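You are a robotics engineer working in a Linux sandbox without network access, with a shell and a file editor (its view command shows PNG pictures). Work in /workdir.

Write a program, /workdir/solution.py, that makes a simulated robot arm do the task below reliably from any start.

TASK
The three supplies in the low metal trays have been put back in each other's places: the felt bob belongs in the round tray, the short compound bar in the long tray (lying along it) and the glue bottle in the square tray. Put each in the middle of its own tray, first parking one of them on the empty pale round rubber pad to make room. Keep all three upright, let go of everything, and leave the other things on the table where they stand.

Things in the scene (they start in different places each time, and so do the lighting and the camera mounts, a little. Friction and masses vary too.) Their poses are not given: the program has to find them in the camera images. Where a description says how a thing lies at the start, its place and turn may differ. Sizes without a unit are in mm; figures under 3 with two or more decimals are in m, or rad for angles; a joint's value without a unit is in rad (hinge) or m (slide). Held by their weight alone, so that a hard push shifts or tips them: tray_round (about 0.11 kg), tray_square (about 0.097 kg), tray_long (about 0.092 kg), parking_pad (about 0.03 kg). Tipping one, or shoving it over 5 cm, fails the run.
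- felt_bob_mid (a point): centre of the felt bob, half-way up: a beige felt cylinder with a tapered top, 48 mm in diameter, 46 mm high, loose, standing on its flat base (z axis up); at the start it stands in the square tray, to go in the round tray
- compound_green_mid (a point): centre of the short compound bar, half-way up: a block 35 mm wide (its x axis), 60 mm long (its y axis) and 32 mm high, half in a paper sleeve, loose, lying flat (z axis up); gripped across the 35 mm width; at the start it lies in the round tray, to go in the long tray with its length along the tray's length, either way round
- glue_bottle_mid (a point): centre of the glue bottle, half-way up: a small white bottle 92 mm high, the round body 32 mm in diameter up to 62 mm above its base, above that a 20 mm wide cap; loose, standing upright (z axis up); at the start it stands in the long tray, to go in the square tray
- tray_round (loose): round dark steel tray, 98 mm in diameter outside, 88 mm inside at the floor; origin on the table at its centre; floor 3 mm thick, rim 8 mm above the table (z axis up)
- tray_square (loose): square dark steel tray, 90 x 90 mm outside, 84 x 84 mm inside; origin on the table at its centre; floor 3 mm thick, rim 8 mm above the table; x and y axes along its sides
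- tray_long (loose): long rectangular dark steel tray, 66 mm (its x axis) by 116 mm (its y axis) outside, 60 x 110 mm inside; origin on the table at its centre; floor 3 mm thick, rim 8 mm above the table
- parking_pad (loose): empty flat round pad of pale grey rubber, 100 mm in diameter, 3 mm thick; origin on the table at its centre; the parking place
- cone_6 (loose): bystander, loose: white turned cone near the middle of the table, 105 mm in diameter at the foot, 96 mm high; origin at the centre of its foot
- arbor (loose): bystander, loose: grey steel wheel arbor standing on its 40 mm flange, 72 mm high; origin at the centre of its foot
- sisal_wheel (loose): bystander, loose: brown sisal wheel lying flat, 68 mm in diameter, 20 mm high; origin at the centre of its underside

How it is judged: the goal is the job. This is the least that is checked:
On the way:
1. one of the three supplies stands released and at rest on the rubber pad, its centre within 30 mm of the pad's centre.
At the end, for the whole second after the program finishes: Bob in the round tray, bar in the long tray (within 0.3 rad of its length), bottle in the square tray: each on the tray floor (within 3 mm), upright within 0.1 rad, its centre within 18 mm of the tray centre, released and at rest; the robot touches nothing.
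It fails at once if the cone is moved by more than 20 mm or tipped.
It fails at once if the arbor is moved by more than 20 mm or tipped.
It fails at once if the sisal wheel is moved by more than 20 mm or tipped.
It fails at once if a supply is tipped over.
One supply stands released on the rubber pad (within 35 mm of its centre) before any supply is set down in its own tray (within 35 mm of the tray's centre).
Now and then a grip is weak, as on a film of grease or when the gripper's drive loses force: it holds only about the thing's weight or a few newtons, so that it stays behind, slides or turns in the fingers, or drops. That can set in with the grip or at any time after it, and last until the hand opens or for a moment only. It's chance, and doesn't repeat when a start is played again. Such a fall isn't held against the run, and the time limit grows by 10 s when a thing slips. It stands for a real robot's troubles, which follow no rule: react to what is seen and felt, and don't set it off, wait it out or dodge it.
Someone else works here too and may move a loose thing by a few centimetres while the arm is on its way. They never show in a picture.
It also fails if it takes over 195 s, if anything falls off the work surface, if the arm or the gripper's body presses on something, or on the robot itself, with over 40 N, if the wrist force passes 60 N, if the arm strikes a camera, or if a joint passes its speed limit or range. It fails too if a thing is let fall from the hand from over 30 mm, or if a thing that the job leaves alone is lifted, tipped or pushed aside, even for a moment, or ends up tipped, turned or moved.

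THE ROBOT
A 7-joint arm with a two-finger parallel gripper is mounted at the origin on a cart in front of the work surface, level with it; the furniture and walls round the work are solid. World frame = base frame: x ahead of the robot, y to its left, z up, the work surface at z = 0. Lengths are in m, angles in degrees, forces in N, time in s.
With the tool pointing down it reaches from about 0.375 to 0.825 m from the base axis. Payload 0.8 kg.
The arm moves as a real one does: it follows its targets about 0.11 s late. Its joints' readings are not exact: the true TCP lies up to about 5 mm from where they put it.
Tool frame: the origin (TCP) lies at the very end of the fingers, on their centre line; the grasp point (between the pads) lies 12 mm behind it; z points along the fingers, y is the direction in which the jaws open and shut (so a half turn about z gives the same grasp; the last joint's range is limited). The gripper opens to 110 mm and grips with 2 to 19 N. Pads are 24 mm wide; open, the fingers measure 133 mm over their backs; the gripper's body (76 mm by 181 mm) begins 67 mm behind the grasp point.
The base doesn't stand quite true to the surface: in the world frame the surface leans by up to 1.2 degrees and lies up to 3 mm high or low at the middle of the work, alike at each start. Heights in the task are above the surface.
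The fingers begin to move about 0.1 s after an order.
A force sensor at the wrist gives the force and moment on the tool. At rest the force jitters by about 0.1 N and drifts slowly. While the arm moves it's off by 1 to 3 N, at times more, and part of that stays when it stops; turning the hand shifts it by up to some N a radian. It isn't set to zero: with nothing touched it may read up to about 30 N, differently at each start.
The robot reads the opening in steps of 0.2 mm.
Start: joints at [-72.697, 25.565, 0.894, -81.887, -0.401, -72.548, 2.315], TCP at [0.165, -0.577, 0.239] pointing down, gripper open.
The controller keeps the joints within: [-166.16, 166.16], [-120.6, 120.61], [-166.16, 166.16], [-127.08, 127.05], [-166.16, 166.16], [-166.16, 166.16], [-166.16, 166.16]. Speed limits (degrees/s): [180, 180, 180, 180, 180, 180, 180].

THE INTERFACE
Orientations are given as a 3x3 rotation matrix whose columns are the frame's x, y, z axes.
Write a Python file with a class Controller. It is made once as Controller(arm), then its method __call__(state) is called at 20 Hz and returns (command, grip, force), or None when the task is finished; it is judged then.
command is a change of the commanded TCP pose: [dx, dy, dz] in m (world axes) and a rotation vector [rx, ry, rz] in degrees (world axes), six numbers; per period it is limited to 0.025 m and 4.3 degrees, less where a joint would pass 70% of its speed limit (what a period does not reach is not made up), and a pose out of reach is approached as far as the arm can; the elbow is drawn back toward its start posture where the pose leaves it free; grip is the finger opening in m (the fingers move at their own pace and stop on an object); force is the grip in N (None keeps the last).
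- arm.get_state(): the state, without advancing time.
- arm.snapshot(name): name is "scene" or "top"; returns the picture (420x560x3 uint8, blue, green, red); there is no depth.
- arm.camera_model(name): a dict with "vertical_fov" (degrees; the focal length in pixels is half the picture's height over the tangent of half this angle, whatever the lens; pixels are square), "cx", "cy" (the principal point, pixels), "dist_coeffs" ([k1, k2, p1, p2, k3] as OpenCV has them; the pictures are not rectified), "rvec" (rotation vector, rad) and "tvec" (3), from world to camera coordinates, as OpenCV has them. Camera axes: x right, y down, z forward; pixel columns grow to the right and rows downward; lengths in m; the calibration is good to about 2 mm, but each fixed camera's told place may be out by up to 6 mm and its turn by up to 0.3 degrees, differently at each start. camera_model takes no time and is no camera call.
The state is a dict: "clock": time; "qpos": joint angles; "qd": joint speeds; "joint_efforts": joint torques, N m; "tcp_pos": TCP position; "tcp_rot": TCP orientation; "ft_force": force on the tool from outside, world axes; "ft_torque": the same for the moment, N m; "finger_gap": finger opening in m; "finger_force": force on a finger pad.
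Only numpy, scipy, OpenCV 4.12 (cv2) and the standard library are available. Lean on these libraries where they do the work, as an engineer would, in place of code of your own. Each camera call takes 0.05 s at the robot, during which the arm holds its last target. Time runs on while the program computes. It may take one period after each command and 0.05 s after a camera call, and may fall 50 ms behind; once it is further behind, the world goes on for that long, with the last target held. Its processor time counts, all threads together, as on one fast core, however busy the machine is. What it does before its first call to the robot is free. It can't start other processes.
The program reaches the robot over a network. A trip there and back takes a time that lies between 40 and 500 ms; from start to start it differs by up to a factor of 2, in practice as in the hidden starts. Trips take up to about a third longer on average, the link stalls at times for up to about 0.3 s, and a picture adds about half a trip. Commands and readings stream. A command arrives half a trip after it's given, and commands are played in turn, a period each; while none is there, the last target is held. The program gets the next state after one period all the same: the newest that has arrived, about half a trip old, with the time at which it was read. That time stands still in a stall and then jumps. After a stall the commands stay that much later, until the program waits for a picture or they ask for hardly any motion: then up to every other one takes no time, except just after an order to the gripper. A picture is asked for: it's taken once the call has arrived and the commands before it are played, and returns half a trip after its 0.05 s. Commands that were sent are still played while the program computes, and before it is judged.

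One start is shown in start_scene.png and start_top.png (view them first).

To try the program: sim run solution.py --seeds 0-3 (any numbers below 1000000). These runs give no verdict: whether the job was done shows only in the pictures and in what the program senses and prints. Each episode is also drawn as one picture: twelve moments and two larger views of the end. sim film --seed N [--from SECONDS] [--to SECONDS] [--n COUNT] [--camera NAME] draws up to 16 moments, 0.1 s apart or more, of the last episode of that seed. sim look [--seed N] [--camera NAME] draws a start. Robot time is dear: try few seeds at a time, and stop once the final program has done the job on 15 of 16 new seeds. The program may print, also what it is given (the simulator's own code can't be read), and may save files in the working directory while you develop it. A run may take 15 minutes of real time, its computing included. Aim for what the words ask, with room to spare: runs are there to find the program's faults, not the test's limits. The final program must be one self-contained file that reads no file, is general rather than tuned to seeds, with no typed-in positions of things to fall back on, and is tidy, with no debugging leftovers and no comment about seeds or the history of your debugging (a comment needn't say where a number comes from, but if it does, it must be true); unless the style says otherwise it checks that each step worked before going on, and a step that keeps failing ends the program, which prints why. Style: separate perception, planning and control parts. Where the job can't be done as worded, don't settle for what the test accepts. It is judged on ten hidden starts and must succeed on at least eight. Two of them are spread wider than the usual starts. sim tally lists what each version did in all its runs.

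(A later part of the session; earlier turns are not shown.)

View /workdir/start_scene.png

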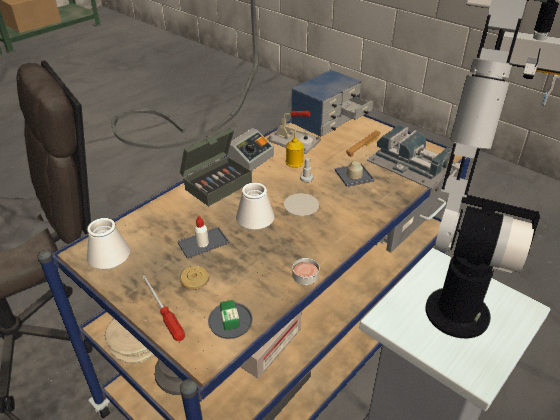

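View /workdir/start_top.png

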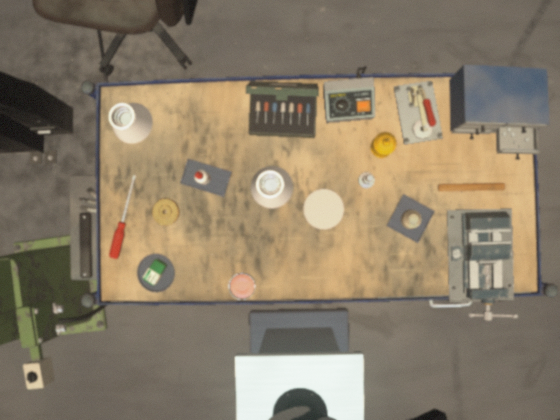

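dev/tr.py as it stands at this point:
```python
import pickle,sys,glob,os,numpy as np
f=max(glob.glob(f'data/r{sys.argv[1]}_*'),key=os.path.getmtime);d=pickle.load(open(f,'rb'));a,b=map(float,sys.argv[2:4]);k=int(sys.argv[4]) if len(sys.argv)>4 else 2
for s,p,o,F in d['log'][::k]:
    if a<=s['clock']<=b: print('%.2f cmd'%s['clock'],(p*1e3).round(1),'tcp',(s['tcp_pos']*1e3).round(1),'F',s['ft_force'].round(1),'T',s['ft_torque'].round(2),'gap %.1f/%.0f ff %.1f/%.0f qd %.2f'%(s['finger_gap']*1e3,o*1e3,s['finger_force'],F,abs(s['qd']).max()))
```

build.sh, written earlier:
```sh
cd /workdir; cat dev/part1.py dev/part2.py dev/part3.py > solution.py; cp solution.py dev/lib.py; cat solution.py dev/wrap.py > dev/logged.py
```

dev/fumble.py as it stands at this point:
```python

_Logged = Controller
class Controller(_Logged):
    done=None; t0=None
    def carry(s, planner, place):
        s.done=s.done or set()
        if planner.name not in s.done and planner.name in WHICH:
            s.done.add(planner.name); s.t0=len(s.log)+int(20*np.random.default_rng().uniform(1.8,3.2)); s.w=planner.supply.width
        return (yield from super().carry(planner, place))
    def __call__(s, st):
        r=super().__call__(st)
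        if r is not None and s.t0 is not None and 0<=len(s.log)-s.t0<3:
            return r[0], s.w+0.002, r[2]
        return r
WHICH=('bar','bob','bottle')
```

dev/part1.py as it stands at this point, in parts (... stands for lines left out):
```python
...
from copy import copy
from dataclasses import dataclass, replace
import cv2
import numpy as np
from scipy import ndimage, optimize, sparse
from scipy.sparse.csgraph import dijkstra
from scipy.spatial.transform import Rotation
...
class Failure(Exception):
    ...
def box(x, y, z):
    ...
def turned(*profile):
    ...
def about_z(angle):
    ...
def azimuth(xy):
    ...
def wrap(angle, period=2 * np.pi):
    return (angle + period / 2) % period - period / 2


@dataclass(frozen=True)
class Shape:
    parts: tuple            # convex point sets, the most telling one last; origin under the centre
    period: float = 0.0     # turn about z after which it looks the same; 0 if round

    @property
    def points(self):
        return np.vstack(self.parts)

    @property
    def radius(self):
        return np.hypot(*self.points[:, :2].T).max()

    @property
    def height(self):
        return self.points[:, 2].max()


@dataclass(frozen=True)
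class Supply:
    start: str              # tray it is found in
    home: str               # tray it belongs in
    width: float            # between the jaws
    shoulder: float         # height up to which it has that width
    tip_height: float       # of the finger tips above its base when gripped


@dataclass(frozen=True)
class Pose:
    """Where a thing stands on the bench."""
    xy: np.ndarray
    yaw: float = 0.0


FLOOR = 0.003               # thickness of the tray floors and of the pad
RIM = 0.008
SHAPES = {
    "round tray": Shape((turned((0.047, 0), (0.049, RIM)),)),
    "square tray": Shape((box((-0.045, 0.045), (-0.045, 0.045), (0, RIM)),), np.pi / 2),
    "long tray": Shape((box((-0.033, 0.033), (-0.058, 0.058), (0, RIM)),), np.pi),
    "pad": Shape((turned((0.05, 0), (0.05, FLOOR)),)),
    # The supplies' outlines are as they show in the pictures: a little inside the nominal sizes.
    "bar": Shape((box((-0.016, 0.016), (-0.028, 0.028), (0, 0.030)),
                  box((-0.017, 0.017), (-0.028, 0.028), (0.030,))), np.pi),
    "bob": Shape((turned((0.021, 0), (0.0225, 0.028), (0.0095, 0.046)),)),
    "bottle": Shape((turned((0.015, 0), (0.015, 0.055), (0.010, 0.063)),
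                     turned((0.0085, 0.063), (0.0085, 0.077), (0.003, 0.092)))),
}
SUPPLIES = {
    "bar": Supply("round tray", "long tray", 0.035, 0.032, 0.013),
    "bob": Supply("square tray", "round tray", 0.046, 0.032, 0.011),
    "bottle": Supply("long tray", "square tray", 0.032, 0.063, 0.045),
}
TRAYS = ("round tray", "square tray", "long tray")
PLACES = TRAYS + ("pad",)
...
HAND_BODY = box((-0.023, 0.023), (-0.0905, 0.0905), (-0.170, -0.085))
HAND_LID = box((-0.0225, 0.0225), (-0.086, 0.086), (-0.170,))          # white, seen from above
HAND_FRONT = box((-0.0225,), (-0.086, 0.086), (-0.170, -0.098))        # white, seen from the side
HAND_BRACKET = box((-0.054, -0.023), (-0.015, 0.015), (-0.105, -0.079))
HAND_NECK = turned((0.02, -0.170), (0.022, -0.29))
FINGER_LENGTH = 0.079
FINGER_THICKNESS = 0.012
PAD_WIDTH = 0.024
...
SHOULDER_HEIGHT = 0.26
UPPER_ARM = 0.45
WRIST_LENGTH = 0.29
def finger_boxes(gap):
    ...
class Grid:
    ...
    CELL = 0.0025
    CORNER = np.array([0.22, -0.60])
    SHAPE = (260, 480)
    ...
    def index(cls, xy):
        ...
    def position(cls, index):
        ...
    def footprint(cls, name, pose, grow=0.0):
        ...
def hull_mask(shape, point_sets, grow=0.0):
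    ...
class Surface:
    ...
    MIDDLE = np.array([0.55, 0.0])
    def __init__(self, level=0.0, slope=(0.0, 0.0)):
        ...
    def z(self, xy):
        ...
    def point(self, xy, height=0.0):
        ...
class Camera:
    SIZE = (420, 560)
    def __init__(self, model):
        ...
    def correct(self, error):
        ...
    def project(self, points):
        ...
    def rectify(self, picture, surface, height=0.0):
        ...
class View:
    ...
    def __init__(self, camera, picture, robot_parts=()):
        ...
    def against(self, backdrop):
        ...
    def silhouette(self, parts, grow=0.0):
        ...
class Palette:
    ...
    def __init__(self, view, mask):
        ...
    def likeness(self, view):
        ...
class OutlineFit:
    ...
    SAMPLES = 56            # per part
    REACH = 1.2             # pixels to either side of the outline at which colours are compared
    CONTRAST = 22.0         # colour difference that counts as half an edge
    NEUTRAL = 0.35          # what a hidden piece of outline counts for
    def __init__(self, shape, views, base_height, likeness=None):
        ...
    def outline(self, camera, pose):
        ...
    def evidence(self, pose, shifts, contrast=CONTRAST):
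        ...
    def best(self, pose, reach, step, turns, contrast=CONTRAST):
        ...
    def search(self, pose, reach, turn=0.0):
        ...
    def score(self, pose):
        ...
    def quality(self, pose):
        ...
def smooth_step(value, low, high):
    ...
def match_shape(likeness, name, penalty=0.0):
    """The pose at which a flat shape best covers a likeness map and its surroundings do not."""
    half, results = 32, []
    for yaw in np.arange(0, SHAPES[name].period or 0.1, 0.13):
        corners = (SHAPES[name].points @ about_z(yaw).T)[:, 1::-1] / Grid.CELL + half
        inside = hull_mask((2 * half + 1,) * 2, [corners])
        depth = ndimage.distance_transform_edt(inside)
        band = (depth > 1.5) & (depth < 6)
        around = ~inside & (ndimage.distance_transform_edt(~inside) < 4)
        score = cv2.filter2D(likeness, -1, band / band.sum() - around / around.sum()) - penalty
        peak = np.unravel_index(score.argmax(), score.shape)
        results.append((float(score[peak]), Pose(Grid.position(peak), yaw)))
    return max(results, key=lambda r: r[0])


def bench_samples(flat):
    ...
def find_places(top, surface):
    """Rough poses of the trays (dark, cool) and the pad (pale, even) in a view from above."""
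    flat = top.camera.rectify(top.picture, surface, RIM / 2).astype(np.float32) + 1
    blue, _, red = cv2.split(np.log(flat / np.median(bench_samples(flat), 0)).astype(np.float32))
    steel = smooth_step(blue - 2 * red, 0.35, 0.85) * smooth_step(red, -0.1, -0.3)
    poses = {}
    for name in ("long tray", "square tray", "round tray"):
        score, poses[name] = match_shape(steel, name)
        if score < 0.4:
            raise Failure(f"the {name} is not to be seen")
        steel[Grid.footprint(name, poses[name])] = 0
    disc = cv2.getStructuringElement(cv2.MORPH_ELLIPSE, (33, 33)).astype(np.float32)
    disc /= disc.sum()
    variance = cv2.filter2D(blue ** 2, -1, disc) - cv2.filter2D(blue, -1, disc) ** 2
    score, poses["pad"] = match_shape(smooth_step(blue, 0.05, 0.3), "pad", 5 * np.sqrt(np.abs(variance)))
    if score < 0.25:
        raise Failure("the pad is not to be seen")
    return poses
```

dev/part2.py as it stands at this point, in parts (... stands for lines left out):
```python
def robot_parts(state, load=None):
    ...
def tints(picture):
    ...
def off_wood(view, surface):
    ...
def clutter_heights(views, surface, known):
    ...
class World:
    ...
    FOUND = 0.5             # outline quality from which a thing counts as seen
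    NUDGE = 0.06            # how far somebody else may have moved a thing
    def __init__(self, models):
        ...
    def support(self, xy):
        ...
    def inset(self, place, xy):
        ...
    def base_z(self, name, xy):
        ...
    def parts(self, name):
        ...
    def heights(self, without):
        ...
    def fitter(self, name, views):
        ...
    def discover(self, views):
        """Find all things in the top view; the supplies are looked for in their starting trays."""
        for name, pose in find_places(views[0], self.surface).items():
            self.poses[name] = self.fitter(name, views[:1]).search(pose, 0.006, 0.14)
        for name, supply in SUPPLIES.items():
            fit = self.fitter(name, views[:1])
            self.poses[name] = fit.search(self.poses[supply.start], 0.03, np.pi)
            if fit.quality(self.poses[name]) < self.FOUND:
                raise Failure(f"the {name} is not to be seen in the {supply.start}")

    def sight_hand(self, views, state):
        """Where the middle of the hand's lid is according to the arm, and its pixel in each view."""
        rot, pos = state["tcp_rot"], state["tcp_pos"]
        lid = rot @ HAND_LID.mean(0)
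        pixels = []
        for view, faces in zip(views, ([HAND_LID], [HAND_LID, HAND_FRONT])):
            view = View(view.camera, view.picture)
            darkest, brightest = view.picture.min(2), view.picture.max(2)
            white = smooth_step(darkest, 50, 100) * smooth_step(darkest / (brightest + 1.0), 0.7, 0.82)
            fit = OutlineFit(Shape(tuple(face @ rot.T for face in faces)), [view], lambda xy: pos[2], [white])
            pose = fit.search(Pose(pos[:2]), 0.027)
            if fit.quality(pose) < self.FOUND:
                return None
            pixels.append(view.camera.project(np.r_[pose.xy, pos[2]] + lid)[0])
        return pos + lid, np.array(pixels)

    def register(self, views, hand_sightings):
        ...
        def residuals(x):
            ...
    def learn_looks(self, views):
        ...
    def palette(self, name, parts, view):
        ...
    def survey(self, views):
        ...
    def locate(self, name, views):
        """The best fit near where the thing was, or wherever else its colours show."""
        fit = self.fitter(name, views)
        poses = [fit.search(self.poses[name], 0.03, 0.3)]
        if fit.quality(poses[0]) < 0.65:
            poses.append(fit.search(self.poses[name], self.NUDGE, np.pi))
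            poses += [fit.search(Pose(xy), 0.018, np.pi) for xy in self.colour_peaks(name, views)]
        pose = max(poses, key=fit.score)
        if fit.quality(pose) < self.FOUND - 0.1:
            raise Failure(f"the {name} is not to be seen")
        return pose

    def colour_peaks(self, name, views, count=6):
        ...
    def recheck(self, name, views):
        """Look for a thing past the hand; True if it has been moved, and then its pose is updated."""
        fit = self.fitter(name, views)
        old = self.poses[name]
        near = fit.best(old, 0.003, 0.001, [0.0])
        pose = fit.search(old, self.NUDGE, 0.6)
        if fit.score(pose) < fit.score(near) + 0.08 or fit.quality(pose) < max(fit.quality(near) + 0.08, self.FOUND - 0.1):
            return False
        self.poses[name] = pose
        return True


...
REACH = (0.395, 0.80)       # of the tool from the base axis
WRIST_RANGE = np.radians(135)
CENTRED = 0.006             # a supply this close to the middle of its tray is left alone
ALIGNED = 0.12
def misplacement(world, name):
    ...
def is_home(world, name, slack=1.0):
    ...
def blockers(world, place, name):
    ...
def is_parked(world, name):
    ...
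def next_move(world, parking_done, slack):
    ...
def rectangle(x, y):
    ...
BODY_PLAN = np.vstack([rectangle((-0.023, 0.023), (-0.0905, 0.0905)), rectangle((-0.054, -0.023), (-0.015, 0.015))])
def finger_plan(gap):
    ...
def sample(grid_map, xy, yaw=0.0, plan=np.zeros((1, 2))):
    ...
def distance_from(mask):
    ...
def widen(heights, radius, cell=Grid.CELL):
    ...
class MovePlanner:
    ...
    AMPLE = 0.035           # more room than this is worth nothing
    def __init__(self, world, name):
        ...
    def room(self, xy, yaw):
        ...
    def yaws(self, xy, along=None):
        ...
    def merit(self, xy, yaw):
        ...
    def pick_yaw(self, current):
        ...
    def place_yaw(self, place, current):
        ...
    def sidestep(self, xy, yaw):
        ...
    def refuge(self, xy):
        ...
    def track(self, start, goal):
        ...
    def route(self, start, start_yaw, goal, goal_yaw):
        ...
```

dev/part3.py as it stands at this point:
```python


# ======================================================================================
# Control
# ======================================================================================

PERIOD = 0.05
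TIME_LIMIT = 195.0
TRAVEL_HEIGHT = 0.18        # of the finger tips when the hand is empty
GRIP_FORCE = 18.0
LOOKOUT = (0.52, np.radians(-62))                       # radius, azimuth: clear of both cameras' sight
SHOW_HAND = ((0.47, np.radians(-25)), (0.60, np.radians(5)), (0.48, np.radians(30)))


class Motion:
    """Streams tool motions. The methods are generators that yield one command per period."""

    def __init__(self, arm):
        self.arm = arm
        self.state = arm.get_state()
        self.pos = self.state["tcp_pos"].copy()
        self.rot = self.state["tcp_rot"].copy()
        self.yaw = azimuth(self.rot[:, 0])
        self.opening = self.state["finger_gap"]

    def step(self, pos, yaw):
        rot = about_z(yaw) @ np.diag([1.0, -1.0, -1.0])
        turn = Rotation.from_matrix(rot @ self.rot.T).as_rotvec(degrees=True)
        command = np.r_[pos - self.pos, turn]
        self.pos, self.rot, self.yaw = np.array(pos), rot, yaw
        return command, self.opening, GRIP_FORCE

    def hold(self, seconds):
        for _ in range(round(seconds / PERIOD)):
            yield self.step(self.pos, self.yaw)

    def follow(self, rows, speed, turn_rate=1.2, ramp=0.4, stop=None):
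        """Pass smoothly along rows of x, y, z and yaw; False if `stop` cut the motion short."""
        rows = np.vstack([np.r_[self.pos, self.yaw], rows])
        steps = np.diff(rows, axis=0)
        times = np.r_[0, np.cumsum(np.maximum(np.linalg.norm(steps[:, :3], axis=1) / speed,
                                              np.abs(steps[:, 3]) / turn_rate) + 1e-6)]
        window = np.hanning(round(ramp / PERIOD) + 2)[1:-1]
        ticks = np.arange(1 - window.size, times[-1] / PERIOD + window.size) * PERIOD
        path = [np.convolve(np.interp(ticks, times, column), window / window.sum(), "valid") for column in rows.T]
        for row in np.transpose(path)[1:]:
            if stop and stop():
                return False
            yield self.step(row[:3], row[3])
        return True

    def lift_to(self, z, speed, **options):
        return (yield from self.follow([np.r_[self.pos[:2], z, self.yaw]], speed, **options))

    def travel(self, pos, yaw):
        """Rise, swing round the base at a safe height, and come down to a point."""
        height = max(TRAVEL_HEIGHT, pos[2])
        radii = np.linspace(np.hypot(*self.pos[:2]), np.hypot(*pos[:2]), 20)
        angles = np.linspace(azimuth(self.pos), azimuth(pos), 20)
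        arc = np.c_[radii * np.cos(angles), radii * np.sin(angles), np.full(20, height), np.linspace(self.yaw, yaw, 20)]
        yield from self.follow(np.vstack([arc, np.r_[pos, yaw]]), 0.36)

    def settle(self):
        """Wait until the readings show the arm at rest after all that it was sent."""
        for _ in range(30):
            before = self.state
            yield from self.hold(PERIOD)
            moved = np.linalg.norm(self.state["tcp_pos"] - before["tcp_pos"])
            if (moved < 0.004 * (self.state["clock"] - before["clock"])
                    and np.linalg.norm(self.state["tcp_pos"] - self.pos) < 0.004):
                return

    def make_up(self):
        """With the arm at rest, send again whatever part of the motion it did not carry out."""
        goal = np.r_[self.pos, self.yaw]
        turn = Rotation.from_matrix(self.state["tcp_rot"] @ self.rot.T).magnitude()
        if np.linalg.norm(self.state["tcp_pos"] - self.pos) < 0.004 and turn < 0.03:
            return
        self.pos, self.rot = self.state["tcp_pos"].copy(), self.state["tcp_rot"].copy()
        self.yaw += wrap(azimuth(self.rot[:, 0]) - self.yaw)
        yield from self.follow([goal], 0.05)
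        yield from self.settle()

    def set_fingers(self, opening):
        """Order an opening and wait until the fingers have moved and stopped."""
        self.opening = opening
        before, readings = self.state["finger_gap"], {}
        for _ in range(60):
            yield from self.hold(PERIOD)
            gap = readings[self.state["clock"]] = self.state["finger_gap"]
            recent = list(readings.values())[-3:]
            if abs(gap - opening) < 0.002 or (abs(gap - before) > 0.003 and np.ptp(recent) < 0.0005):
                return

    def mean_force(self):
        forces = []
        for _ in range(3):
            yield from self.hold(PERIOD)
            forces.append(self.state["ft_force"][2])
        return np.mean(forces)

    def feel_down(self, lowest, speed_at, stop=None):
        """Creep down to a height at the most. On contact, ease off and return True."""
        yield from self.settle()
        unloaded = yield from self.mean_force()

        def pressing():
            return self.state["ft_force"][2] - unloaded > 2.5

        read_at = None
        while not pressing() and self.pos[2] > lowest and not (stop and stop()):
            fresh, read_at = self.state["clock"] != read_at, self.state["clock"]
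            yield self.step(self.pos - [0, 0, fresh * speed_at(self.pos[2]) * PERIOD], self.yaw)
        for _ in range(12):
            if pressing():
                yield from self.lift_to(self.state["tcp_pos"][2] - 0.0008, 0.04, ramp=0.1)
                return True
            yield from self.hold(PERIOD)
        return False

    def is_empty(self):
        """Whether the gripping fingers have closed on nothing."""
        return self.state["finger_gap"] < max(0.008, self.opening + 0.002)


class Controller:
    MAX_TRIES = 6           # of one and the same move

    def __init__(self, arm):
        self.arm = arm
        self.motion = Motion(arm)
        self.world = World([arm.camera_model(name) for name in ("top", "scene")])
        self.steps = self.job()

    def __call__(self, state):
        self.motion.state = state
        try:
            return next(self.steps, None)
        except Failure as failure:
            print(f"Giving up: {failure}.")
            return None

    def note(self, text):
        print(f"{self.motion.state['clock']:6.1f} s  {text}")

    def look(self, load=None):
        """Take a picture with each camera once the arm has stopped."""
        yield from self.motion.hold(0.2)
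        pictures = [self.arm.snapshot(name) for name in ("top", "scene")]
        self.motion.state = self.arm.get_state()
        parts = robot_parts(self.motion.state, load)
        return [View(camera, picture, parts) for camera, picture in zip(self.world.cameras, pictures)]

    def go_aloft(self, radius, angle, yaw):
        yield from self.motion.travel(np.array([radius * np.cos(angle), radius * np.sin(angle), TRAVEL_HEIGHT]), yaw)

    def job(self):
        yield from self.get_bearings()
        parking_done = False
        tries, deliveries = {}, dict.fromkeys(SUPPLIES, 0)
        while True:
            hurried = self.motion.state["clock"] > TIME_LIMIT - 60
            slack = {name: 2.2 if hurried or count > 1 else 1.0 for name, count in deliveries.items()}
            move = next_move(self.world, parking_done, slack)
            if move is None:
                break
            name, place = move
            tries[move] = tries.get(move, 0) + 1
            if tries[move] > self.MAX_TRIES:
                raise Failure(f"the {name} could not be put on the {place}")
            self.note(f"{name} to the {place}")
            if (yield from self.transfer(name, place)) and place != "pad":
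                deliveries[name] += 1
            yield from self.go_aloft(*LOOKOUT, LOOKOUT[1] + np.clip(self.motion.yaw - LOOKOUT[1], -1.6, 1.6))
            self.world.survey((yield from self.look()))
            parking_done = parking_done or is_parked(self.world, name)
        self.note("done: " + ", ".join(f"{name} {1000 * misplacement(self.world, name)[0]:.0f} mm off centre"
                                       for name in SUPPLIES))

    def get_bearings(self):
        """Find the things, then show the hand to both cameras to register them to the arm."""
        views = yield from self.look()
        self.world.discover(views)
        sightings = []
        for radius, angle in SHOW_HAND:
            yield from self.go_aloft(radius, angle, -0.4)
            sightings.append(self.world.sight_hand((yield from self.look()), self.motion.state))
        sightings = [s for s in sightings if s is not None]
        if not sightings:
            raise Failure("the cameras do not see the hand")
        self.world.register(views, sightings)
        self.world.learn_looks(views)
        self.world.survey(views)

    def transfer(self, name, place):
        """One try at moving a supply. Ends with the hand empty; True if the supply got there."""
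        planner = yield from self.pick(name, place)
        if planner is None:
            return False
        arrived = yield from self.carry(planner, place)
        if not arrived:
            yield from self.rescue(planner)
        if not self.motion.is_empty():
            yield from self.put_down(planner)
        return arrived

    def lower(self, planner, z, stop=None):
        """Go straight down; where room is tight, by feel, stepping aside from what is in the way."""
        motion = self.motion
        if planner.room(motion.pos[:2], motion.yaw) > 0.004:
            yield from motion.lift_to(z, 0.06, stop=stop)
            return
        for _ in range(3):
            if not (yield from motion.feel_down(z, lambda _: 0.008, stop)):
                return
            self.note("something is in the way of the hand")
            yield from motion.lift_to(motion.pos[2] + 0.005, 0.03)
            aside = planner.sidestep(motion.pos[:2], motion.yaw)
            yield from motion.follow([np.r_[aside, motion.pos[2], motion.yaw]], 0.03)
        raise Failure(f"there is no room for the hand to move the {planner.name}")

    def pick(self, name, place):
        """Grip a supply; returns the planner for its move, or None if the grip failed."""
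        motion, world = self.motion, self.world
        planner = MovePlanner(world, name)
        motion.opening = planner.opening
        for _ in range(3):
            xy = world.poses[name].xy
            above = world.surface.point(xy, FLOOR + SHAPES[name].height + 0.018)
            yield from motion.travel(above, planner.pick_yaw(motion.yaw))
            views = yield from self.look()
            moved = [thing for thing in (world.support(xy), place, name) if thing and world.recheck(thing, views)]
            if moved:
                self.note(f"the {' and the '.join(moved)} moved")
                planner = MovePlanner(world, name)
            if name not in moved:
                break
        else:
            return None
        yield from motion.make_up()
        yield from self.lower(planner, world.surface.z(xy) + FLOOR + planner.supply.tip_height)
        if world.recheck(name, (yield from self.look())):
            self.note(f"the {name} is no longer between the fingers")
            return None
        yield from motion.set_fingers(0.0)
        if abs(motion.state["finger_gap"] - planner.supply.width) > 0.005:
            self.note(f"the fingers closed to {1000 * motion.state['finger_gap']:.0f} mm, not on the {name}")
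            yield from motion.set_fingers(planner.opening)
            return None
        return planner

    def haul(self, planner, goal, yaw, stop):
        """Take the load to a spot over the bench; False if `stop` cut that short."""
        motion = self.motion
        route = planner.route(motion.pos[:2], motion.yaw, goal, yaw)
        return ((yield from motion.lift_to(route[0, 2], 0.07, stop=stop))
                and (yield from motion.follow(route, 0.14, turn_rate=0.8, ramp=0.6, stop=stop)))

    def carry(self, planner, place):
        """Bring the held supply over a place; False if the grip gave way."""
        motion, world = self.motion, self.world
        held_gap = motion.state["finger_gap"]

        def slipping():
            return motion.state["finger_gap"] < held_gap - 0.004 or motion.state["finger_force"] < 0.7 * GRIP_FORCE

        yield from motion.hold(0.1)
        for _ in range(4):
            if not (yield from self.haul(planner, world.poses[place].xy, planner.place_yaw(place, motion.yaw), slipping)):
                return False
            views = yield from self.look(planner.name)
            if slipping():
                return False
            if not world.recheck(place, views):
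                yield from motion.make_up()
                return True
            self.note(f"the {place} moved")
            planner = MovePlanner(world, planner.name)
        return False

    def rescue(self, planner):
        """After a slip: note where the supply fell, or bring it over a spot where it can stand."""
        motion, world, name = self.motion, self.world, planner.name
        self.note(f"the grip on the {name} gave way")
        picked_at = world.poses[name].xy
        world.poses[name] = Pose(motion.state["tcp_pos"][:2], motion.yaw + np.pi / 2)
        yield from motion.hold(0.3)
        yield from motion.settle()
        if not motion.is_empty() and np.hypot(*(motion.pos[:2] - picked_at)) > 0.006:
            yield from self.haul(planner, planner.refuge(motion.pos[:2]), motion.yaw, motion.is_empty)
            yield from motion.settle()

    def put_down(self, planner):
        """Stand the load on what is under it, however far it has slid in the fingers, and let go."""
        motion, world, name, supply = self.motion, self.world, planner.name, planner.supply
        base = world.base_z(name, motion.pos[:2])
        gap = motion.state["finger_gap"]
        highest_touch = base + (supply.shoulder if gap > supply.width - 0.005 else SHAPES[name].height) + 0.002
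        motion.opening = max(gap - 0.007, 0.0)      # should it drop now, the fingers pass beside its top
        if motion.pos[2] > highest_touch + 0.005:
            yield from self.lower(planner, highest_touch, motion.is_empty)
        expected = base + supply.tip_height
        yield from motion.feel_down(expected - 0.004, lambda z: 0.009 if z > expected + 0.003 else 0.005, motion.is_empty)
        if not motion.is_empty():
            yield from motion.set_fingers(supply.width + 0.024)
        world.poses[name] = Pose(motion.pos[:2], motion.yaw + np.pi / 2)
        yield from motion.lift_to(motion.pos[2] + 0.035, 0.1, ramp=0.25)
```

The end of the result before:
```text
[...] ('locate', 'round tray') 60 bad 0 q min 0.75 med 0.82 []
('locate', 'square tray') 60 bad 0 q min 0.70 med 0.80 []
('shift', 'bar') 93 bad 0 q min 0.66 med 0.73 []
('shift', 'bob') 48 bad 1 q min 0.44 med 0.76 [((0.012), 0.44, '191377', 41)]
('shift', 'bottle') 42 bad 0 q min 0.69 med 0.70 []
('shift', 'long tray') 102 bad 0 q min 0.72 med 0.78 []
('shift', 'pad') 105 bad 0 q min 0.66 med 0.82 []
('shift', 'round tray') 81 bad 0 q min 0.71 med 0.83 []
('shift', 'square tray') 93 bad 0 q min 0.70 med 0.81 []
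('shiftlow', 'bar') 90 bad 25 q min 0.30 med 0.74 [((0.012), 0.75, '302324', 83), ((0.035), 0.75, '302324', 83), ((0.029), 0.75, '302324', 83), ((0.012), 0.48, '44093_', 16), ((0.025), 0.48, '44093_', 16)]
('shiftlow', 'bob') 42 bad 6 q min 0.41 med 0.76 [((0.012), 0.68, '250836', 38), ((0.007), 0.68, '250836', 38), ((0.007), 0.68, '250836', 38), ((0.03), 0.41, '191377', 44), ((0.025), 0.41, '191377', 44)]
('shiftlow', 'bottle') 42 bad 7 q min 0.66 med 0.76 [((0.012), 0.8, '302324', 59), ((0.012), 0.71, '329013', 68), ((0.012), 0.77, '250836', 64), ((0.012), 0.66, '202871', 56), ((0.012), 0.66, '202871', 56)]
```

```bash
cd /workdir; sed -i "s/WHICH=.*/WHICH=('bob','bottle')/; s/uniform(1.8,3.2)/uniform(1.8,2.6)/" dev/fumble.py; cat dev/logged.py dev/fumble.py > dev/fum.py; sim run dev/fum.py --seeds 0 | grep -v drawn;  sim run dev/fum.py --seeds 8| grep -v drawn;  sim run dev/fum.py --seeds 15| grep -v drawn
```

```text
seed 0: ran (103.66 s, 4.0 s of it while the program computed)
  peaks (forces smoothed over 0.04 s; joint_speed as a share of its limit): {'wrist_N': 22.16, 'joint_speed': 0.33}
  printed:
    key 255966
      10.3 s  survey 0.27s lon q0.79 squ q0.74 rou q0.81 pad q0.79 bar q0.80 bob q0.85 bot q0.70
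      10.3 s  plane -4.9 [0.0084 0.0179]
      10.3 s  bar to the pad
      25.7 s  feel True 0.7
      30.8 s  survey 0.25s lon q0.79 squ q0.74 rou q0.85 pad q0.79 bar q0.75 d(-1.7,0.3) bob q0.85 bot q0.70
      30.8 s  bob to the round tray
      41.5 s  the grip on the bob gave way
      46.4 s  survey 0.29s lon q0.79 squ q0.83 rou q0.85 pad q0.79 bar q0.74 bob q0.63 d(-4.2,-7.8) bot q0.70
      46.4 s  bob to the round tray
      62.8 s  feel True 3.6
      67.9 s  survey 0.23s lon q0.79 squ q0.82 rou q0.81 pad q0.79 bar q0.75 bob q0.84 d(-2.3,1.0) bot q0.70
      67.9 s  bottle to the square tray
      79.2 s  the grip on the bottle gave way
      84.2 s  survey 0.29s lon q0.85 squ q0.82 rou q0.81 pad q0.79 bar q0.75 bob q0.85 bot q0.43 d(157.5,-10.3)
      84.2 s  bottle to the square tray
      89.2 s  the bottle moved
      96.1 s  the fingers closed to 2 mm, not on the bottle
    Giving up: the bottle is not to be seen.
1 run
seed 8: ran (128.46 s, 4.88 s of it while the program computed)
  peaks (forces smoothed over 0.04 s; joint_speed as a share of its limit): {'wrist_N': 14.49, 'joint_speed': 0.33}; upsets: ['parking_pad was moved 16 mm at 9.1 s']
  printed:
    key 162004
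      10.1 s  survey 0.22s lon q0.76 squ q0.78 rou q0.83 pad q0.86 bar q0.79 bob q0.91 bot q0.78
      10.1 s  plane -2.6 [-0.0034  0.0202]
      10.1 s  bar to the pad
      14.4 s  the pad moved
      29.0 s  feel True -2.3
      34.8 s  survey 0.22s lon q0.76 squ q0.78 rou q0.88 pad q0.85 bar q0.74 d(-0.3,2.3) bob q0.91 bot q0.77
      34.8 s  bob to the round tray
      45.1 s  the grip on the bob gave way
      49.0 s  survey 0.27s lon q0.76 squ q0.85 rou q0.88 pad q0.85 bar q0.74 bob q0.64 d(-1.3,-15.0) bot q0.77
      49.0 s  bob to the round tray
      64.2 s  feel True 3.4
      68.6 s  survey 0.22s lon q0.76 squ q0.85 rou q0.83 pad q0.85 bar q0.74 bob q0.91 d(-2.0,-1.3) bot q0.78
      68.6 s  bottle to the square tray
      79.7 s  the grip on the bottle gave way
      83.8 s  survey 0.22s lon q0.81 squ q0.78 rou q0.83 pad q0.85 bar q0.74 bob q0.91 bot q0.80 d(2.0,-23.0)
      83.8 s  bottle to the square tray
      99.8 s  feel True 0.0
     104.6 s  survey 0.22s lon q0.81 squ q0.78 rou q0.83 pad q0.85 bar q0.74 bob q0.91 bot q0.79
     104.6 s  bar to the long tray
     121.1 s  feel True 2.9
     126.6 s  survey 0.23s lon q0.74 squ q0.78 rou q0.83 pad q0.86 bar q0.78 d(1.7,1.3) bob q0.91 bot q0.80
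     126.6 s  done: bar 2 mm off centre, bob 2 mm off centre, bottle 0 mm off centre
1 run
seed 15: ran (139.94 s, 5.66 s of it while the program computed)
  peaks (forces smoothed over 0.04 s; joint_speed as a share of its limit): {'wrist_N': 14.49, 'joint_speed': 0.63}
  printed:
    key 244010
       8.9 s  survey 0.24s lon q0.79 squ q0.69 rou q0.76 pad q0.88 bar q0.82 bob q0.89 bot q0.75
       8.9 s  plane -0.9 [0.0065 0.0189]
       8.9 s  bar to the pad
      18.0 s  the grip on the bar gave way
      23.9 s  feel True 6.2
      28.7 s  survey 0.26s lon q0.79 squ q0.70 rou q0.86 pad q0.88 bar q0.75 d(2.4,0.0) bob q0.89 bot q0.75
      28.7 s  bar to the pad
      41.7 s  feel True 3.3
      46.7 s  survey 0.26s lon q0.79 squ q0.69 rou q0.86 pad q0.88 bar q0.72 d(2.3,0.0) bob q0.89 bot q0.74
      46.7 s  bob to the round tray
      57.4 s  the grip on the bob gave way
      61.4 s  survey 0.24s lon q0.79 squ q0.80 rou q0.86 pad q0.88 bar q0.72 bob q0.76 d(2.0,-9.3) bot q0.74
      61.4 s  bob to the round tray
      76.5 s  feel True 3.8
      80.9 s  survey 0.24s lon q0.79 squ q0.80 rou q0.76 pad q0.88 bar q0.72 bob q0.91 d(1.0,0.0) bot q0.74
      80.9 s  bottle to the square tray
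      90.2 s  the grip on the bottle gave way
      93.5 s  survey 0.22s lon q0.84 squ q0.80 rou q0.76 pad q0.88 bar q0.73 bob q0.91 bot q0.70 d(-5.6,10.7)
      93.5 s  bottle to the square tray
     111.0 s  feel True 1.9
     116.5 s  survey 0.24s lon q0.84 squ q0.74 rou q0.76 pad q0.88 bar q0.72 bob q0.91 bot q0.74 d(1.6,-0.6)
     116.5 s  bar to the long tray
     133.9 s  feel True 4.7
     138.1 s  survey 0.24s lon q0.79 squ q0.74 rou q0.76 pad q0.88 bar q0.79 d(-0.3,-1.4) bob q0.91 bot q0.74
     138.1 s  done: bar 1 mm off centre, bob 1 mm off centre, bottle 1 mm off centre
1 run
```

```bash
cd /workdir; sim film --seed 0 --from 78.4 --to 80.6 --n 12; python3 - <<'E'
import pickle,glob,os,sys,cv2,numpy as np
sys.path.insert(0,'dev')
T=[]
for key,t in(('255966',84),):
    d=pickle.load(open(max(glob.glob(f'data/r{key}_*'),key=os.path.getmtime),'rb'))
    l=min(d['looks'],key=lambda l:abs(l[0]['clock']-t))
    T.append(np.hstack([cv2.resize(l[1][0][60:290,90:410],None,fx=2.5,fy=2.5,interpolation=cv2.INTER_CUBIC),cv2.resize(l[1][1][130:360,70:390],None,fx=2.5,fy=2.5,interpolation=cv2.INTER_CUBIC)]))
cv2.imwrite('pics/p.png',np.vstack(T))
E
python3 dev/tr.py 255966 78.3 80.3 1; ls -t pics | head -3
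```

View /workdir/pics/p.png

```text
picture: /workdir/pics/part_1_0.png
78.33 cmd [659.5 213.9 100.8] tcp [677.5 218.6 100.8] F [ -0.1   8.8 -16.5] T [0.21 0.12 0.06] gap 30.8/0 ff 18.0/18 qd 2.38
78.39 cmd [653.6 211.7 100.7] tcp [677.4 218.6 101.7] F [  0.    8.9 -16.1] T [0.19 0.13 0.08] gap 30.8/0 ff 18.0/18 qd 1.04
78.43 cmd [647.4 209.2 100.6] tcp [677.4 218.6 101.9] F [ -0.    9.2 -16.4] T [0.21 0.12 0.06] gap 30.8/0 ff 18.0/18 qd 0.56
78.50 cmd [641.  206.5 100.5] tcp [677.2 218.6 101.9] F [ -0.4   9.1 -16.6] T [0.2  0.12 0.07] gap 30.8/0 ff 18.0/18 qd 0.07
78.55 cmd [634.6 203.7 100.4] tcp [677.2 218.8 101.9] F [ -0.3   8.7 -16.3] T [0.21 0.12 0.06] gap 30.8/0 ff 18.0/18 qd 0.53
78.60 cmd [628.3 200.8 100.3] tcp [677.1 219.1 102.2] F [ -0.4   8.9 -16.5] T [0.2  0.13 0.07] gap 30.8/0 ff 18.0/18 qd 1.03
78.63 cmd [622.  197.7 100.2] tcp [677.3 219.3 102.7] F [ -0.5   8.3 -16.9] T [0.21 0.16 0.08] gap 30.8/0 ff 18.0/18 qd 1.88
78.69 cmd [615.7 194.7 100.1] tcp [677.5 219.6 104. ] F [  0.3   9.9 -16.2] T [0.22 0.1  0.09] gap 30.8/0 ff 18.0/18 qd 5.76
78.75 cmd [609.4 191.6 100. ] tcp [675.2 219.3 104.2] F [  0.2  10.2 -15.8] T [0.22 0.1  0.07] gap 30.8/0 ff 18.0/18 qd 13.13
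78.76 cmd [603.2 188.5  99.9] tcp [674.7 219.2 104.2] F [  0.2   9.7 -15.8] T [0.21 0.09 0.08] gap 30.8/0 ff 18.0/18 qd 14.12
78.84 cmd [596.9 185.4  99.8] tcp [667.4 218.  103.1] F [  0.6   9.4 -16.2] T [0.22 0.11 0.07] gap 30.8/0 ff 18.0/18 qd 21.15
78.88 cmd [590.6 182.3  99.7] tcp [663.9 217.2 102.8] F [  0.7   9.4 -15.9] T [0.23 0.13 0.06] gap 30.8/0 ff 18.0/18 qd 22.77
78.88 cmd [584.3 179.3  99.6] tcp [663.9 217.2 102.8] F [  0.7   9.4 -15.9] T [0.23 0.13 0.06] gap 30.8/0 ff 18.0/18 qd 22.77
78.88 cmd [577.9 176.5  99.5] tcp [663.9 217.2 102.8] F [  0.7   9.4 -15.9] T [0.23 0.13 0.06] gap 30.8/0 ff 18.0/18 qd 22.77
78.88 cmd [571.4 173.8  99.4] tcp [663.9 217.2 102.8] F [  0.7   9.4 -15.9] T [0.23 0.13 0.06] gap 30.8/0 ff 18.0/18 qd 22.77
78.88 cmd [564.9 171.4  99.3] tcp [663.9 217.2 102.8] F [  0.7   9.4 -15.9] T [0.23 0.13 0.06] gap 30.8/0 ff 18.0/18 qd 22.77
79.15 cmd [564.9 171.4  99.3] tcp [630.7 203.5 102.8] F [ -0.8   9.9 -17.1] T [0.18 0.14 0.06] gap 33.4/0 ff 0.0/18 qd 24.83
79.18 cmd [564.9 171.4  99.3] tcp [627.  201.7 102.9] F [ -1.8  10.  -16.2] T [0.18 0.19 0.07] gap 33.8/0 ff 0.0/18 qd 17.81
79.25 cmd [564.9 171.4  99.3] tcp [623.6 199.7 103. ] F [ -0.5   8.8 -15.6] T [0.18 0.16 0.07] gap 34.0/0 ff 0.0/18 qd 5.17
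79.30 cmd [564.9 171.4  99.3] tcp [623.1 199.1 102.7] F [  0.2   8.9 -15.9] T [0.2  0.12 0.07] gap 34.0/0 ff 0.0/18 qd 1.47
79.34 cmd [564.9 171.4  99.3] tcp [623.  198.8 102.5] F [  0.2   8.8 -16.2] T [0.19 0.12 0.07] gap 34.0/0 ff 0.0/18 qd 0.90
79.38 cmd [564.9 171.4  99.3] tcp [623.  198.6 102.4] F [  0.6   9.1 -15.4] T [0.2  0.09 0.06] gap 34.0/0 ff 0.0/18 qd 2.96
79.45 cmd [564.9 171.4  99.3] tcp [619.7 197.  101.2] F [  1.    9.9 -16. ] T [0.24 0.08 0.06] gap 33.4/0 ff 0.0/18 qd 18.27
79.46 cmd [564.9 171.4  99.3] tcp [618.9 196.6 101. ] F [  0.5   9.8 -16.1] T [0.22 0.07 0.07] gap 32.9/0 ff 0.0/18 qd 19.55
79.46 cmd [564.9 171.4  99.3] tcp [618.9 196.6 101. ] F [  0.5   9.8 -16.1] T [0.22 0.07 0.07] gap 32.9/0 ff 0.0/18 qd 19.55
79.60 cmd [564.9 171.4  99.3] tcp [601.7 187.9 100.3] F [ -0.4   9.5 -16.4] T [0.21 0.12 0.06] gap 16.3/0 ff 0.0/18 qd 24.94
79.64 cmd [564.9 171.4  99.3] tcp [596.4 185.3 100.4] F [ -1.    8.9 -17.5] T [0.2  0.13 0.07] gap 10.5/0 ff 0.0/18 qd 24.78
79.69 cmd [564.9 171.4  99.3] tcp [590.1 182.3 100.4] F [  0.4   9.3 -17. ] T [0.21 0.11 0.08] gap 4.2/0 ff 0.0/18 qd 24.53
79.74 cmd [564.9 171.4  99.3] tcp [583.8 179.3 100.4] F [ -0.8   9.1 -16. ] T [0.19 0.11 0.07] gap 1.4/0 ff 0.0/18 qd 24.23
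79.80 cmd [564.9 171.4  99.3] tcp [576.4 176.1 100.3] F [ -0.4   8.5 -15.5] T [0.21 0.13 0.07] gap 0.5/0 ff 0.0/18 qd 24.00
79.85 cmd [564.9 171.4  99.3] tcp [570.2 173.5 100.3] F [ -1.1   8.1 -15.1] T [0.18 0.18 0.05] gap 0.5/0 ff 0.0/18 qd 17.89
79.88 cmd [564.9 171.4  99.3] tcp [567.9 172.6 100.3] F [ -0.5   9.7 -16.1] T [0.17 0.21 0.06] gap 0.5/0 ff 0.0/18 qd 12.64
79.94 cmd [564.9 171.4  99.3] tcp [565.5 171.6 100.4] F [ -0.8   9.7 -16.3] T [0.2  0.15 0.09] gap 0.5/0 ff 0.0/18 qd 2.65
79.98 cmd [564.9 171.4  99.7] tcp [565.3 171.5 100.4] F [ -0.    9.1 -16.2] T [0.2  0.14 0.07] gap 0.5/0 ff 0.0/18 qd 1.07
80.04 cmd [564.9 171.4 101.9] tcp [565.4 171.6 100.4] F [  0.1   9.  -16.1] T [0.21 0.12 0.06] gap 0.5/0 ff 0.0/18 qd 0.58
80.08 cmd [564.9 171.4 107. ] tcp [565.4 171.6 100.3] F [ -0.1   9.  -16.1] T [0.2  0.13 0.07] gap 0.5/0 ff 0.0/18 qd 0.68
80.15 cmd [564.9 171.4 116. ] tcp [565.4 171.5 100.4] F [ -0.1   9.  -16.3] T [0.21 0.12 0.07] gap 0.5/0 ff 0.0/18 qd 0.75
80.19 cmd [565.  171.2 128.6] tcp [565.4 171.4 100.4] F [ -0.2   9.  -16.4] T [0.21 0.13 0.07] gap 0.5/0 ff 0.0/18 qd 0.78
80.24 cmd [565.2 169.9 143.2] tcp [565.3 171.3 100.4] F [ -0.1   9.  -16.1] T [0.2  0.14 0.07] gap 0.5/0 ff 0.0/18 qd 0.76
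80.30 cmd [565.8 166.3 157. ] tcp [565.3 171.3 100.4] F [ -0.2   9.1 -16.1] T [0.2  0.13 0.07] gap 0.5/0 ff 0.0/18 qd 0.52
p.png
part_1_0.png
film_36_15.png
```

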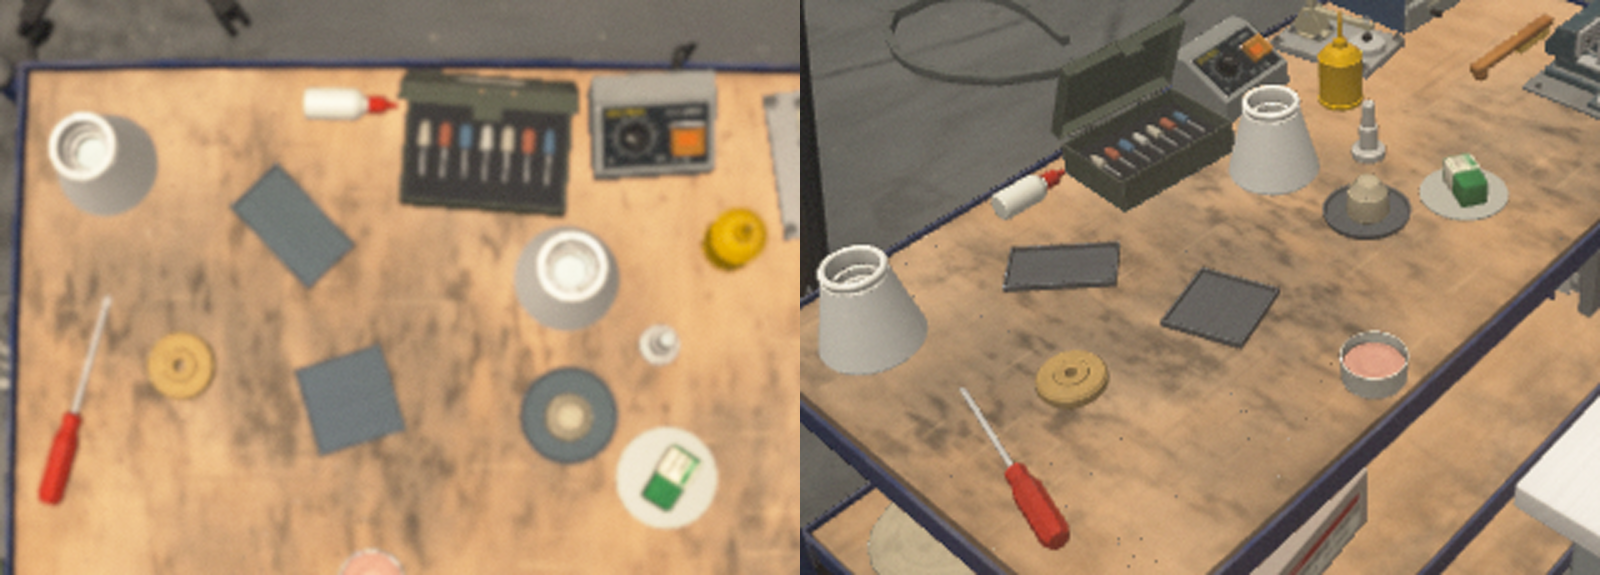

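```bash
cd /workdir; python3 - <<'E'
s=open('dev/part1.py').read()
s=s.replace('0.032, 0.011)','0.032, 0.013)').replace("-0.170","-0.171").replace("-0.098","-0.099")
s=s.replace('''        score, poses[name] = match_shape(steel, name)
        if score < 0.4:
            raise Failure(f"the {name} is not to be seen")
''','''        poses[name] = match_shape(steel, name)
''')
s=s.replace('''    score, poses["pad"] = match_shape(smooth_step(blue, 0.05, 0.3), "pad", 5 * np.sqrt(np.abs(variance)))
    if score < 0.25:
        raise Failure("the pad is not to be seen")
''','''    poses["pad"] = match_shape(smooth_step(blue, 0.05, 0.3), "pad", 5 * np.sqrt(np.abs(variance)))
''')
s=s.replace('''Pose(Grid.position(peak), yaw)))
    return max(results, key=lambda r: r[0])''','''Pose(Grid.position(peak), yaw)))
    return max(results, key=lambda r: r[0])[1]''')
open('dev/part1.py','w').write(s)
s=open('dev/part2.py').read()
a=s.index("        for name, pose in find_places");b=s.index("    def sight_hand")
s=s[:a]+'''        rough = find_places(views[0], self.surface)
        for name in PLACES + tuple(SUPPLIES):
            fit = self.fitter(name, views[:1])
            if name in PLACES:
                self.poses[name] = fit.search(rough[name], 0.006, 0.14)
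            else:
                self.poses[name] = fit.search(self.poses[SUPPLIES[name].start], 0.03, np.pi)
            if fit.quality(self.poses[name]) < self.FOUND:
                raise Failure(f"the {name} is not to be seen")

'''+s[b:]
s=s.replace('''            darkest, brightest = view.picture.min(2), view.picture.max(2)
            white = smooth_step(darkest, 50, 100) * smooth_step(darkest / (brightest + 1.0), 0.7, 0.82)
''','''            white = smooth_step(view.picture.min(2), 45.0, 90.0)
''')
s=s.replace('''        if fit.quality(pose) < self.FOUND - 0.1:
            raise Failure(f"the {name} is not to be seen")''','''        if fit.quality(pose) < self.FOUND:
            raise Failure(f"the {name} is not to be seen standing upright")''')
s=s.replace("< 0.65:","< self.SURE:").replace("    NUDGE =","    SURE = 0.65             # and from which it is looked for no further\n    NUDGE =")
s=s.replace("        if fit.score(pose) < fit.score(near) + 0.08 or fit.quality(pose) < max(fit.quality(near) + 0.08, self.FOUND - 0.1):\n","        if fit.score(pose) < fit.score(near) + 0.08 or fit.quality(pose) < max(fit.quality(near) + 0.08, self.FOUND):\n")
open('dev/part2.py','w').write(s)
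s=open('dev/part3.py').read()
s=s.replace('''            yield from self.go_aloft(*LOOKOUT, LOOKOUT[1] + np.clip(self.motion.yaw - LOOKOUT[1], -1.6, 1.6))
            self.world.survey((yield from self.look()))
''','''            yield from self.take_stock()
''')
s=s.replace('''    def transfer(''','''    def take_stock(self):
        """Move out of sight and find everything anew; a thing may need a moment to come to rest."""
        radius, angle = LOOKOUT
        yield from self.go_aloft(radius, angle, angle + np.clip(self.motion.yaw - angle, -1.6, 1.6))
        try:
            self.world.survey((yield from self.look()))
        except Failure:
            yield from self.motion.hold(1.0)
            self.world.survey((yield from self.look()))

    def transfer(''')
open('dev/part3.py','w').write(s)
E
sh dev/build.sh; cat > dev/t10.py <<'E'
import pickle,sys,glob,os
from lib import *
from multiprocessing import Pool
def one(f):
  d=pickle.load(open(f,'rb'));L=d['looks'];rng=np.random.default_rng(abs(hash(f))%1000);out=[];ref=None
  for k in range(6):
    g=[np.ones(3)]*2 if k==0 else [rng.uniform(.65,1.25)*rng.uniform(.88,1.12,3) for _ in(0,1)];ga=1 if k==0 else rng.uniform(.8,1.25)
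    pt=lambda p,g:np.clip(255*(p/255.)**ga*g+rng.normal(0,2*(k>0),p.shape),0,255).astype(np.uint8)
    W=World(d['cam']);mk=lambda l:[View(c,pt(p,x),robot_parts(l[0])) for c,p,x in zip(W.cameras,l[1],g)]
    try:
      V=mk(L[0]);W.discover(V);q=min(W.fitter(n,V[:1]).quality(W.poses[n]) for n in W.poses)
      H=[W.sight_hand(mk(l),l[0]) for l in L[1:4]];H=[h for h in H if h];W.register(V,H);W.learn_looks(V);W.survey(V)
      res=max(np.abs(c.project(h[0])[0]-px).max() for h in H for c,px in zip(W.cameras,h[1]))
      P=np.array([W.poses[n].xy for n in W.poses]);ref=P if ref is None else ref
      out.append('%d r%.1f q%.2f e%.1f c%.2f'%(len(H),res,q,np.abs(P-ref).max()*1e3,(W.clutter>0).mean()))
    except Failure as e: out.append(str(e)+str(g[0].round(2))+str(ga))
  return f[6:12]+' '+' | '.join(out)
F={f.split('_')[0]:f for f in glob.glob('data/r*')}
print('\n'.join(Pool(4).map(one,list(F.values()))))
E
OMP_NUM_THREADS=1 OPENBLAS_NUM_THREADS=1 python3 dev/t10.py
```

```text
329013 3 r0.6 q0.73 e0.0 c0.43 | 3 r0.6 q0.66 e0.3 c0.42 | 3 r0.6 q0.75 e0.4 c0.42 | 3 r0.6 q0.73 e0.7 c0.42 | 3 r0.5 q0.74 e0.6 c0.43 | 3 r0.6 q0.79 e0.4 c0.43
202871 3 r0.5 q0.80 e0.0 c0.43 | 3 r0.6 q0.83 e0.4 c0.43 | 3 r0.5 q0.79 e0.4 c0.43 | 3 r0.5 q0.79 e0.3 c0.43 | 3 r0.5 q0.82 e0.4 c0.43 | 3 r0.5 q0.83 e0.3 c0.43
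162004 3 r0.6 q0.79 e0.0 c0.42 | 3 r0.6 q0.70 e0.3 c0.40 | 3 r0.6 q0.63 e0.3 c0.39 | 3 r0.6 q0.71 e0.3 c0.40 | 3 r0.6 q0.69 e0.3 c0.40 | 3 r0.7 q0.80 e0.3 c0.42
108836 3 r0.4 q0.71 e0.0 c0.43 | 3 r0.4 q0.60 e0.4 c0.39 | 3 r0.4 q0.75 e0.3 c0.42 | 3 r0.4 q0.67 e0.6 c0.41 | 3 r0.6 q0.74 e0.7 c0.42 | 2 r0.4 q0.77 e0.6 c0.44
44093_ 3 r0.6 q0.80 e0.0 c0.43 | 3 r0.7 q0.87 e0.6 c0.44 | 3 r0.6 q0.86 e0.4 c0.43 | 3 r0.6 q0.76 e0.6 c0.43 | 3 r0.5 q0.78 e0.6 c0.43 | 3 r0.6 q0.78 e0.4 c0.43
88422_ 3 r0.6 q0.78 e0.0 c0.44 | 3 r0.5 q0.72 e1.0 c0.42 | 3 r0.5 q0.76 e1.0 c0.42 | 3 r2.5 q0.76 e1.8 c0.43 | 3 r0.6 q0.64 e0.7 c0.41 | 3 r0.6 q0.60 e0.8 c0.41
243753 3 r0.6 q0.75 e0.0 c0.43 | 3 r0.6 q0.65 e0.4 c0.42 | 3 r0.6 q0.68 e0.3 c0.42 | 3 r0.6 q0.74 e0.3 c0.42 | 3 r0.6 q0.71 e0.3 c0.42 | 3 r0.6 q0.78 e0.3 c0.42
250836 3 r0.5 q0.72 e0.0 c0.43 | 3 r0.5 q0.67 e0.3 c0.42 | 3 r0.5 q0.63 e0.5 c0.42 | 3 r0.5 q0.71 e0.3 c0.42 | 3 r0.5 q0.68 e0.3 c0.42 | 3 r0.5 q0.60 e0.3 c0.42
302324 3 r0.9 q0.83 e0.0 c0.40 | 3 r0.9 q0.82 e0.8 c0.35 | 3 r0.9 q0.77 e0.4 c0.33 | 3 r1.0 q0.88 e0.5 c0.38 | 3 r1.0 q0.86 e0.3 c0.38 | 3 r0.8 q0.84 e0.4 c0.37
37464_ 3 r0.6 q0.76 e0.0 c0.44 | 3 r0.4 q0.65 e1.0 c0.42 | 3 r0.4 q0.69 e1.0 c0.43 | 3 r0.4 q0.70 e1.0 c0.43 | 3 r0.4 q0.69 e1.1 c0.42 | 3 r0.6 q0.76 e0.3 c0.43
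223958 3 r0.5 q0.76 e0.0 c0.43 | 3 r0.4 q0.68 e0.4 c0.42 | 3 r0.6 q0.81 e0.3 c0.42 | 3 r0.4 q0.66 e0.4 c0.41 | 3 r0.4 q0.71 e0.3 c0.42 | 3 r0.5 q0.62 e0.4 c0.41
244010 3 r0.8 q0.69 e0.0 c0.43 | 3 r0.7 q0.77 e0.4 c0.37 | 3 r0.8 q0.63 e0.4 c0.42 | 3 r0.8 q0.55 e0.7 c0.42 | 3 r0.9 q0.67 e0.3 c0.42 | 3 r0.8 q0.77 e0.6 c0.45
191377 3 r0.5 q0.80 e0.0 c0.43 | 3 r0.5 q0.80 e0.4 c0.42 | 3 r0.4 q0.83 e0.7 c0.43 | 3 r0.5 q0.69 e0.6 c0.40 | 3 r0.5 q0.69 e0.3 c0.41 | 3 r0.6 q0.80 e1.0 c0.42
255966 3 r0.6 q0.74 e0.0 c0.43 | 3 r0.5 q0.62 e0.8 c0.43 | 3 r0.7 q0.71 e0.5 c0.43 | 3 r0.6 q0.73 e0.6 c0.43 | 3 r0.5 q0.70 e0.7 c0.43 | 3 r0.5 q0.82 e0.7 c0.44
76507_ 3 r0.6 q0.70 e0.0 c0.43 | 3 r0.4 q0.51 e0.5 c0.42 | 3 r0.3 q0.76 e0.4 c0.43 | 3 r0.5 q0.72 e0.4 c0.42 | 2 r0.5 q0.67 e1.0 c0.42 | 3 r0.5 q0.73 e0.4 c0.42
```

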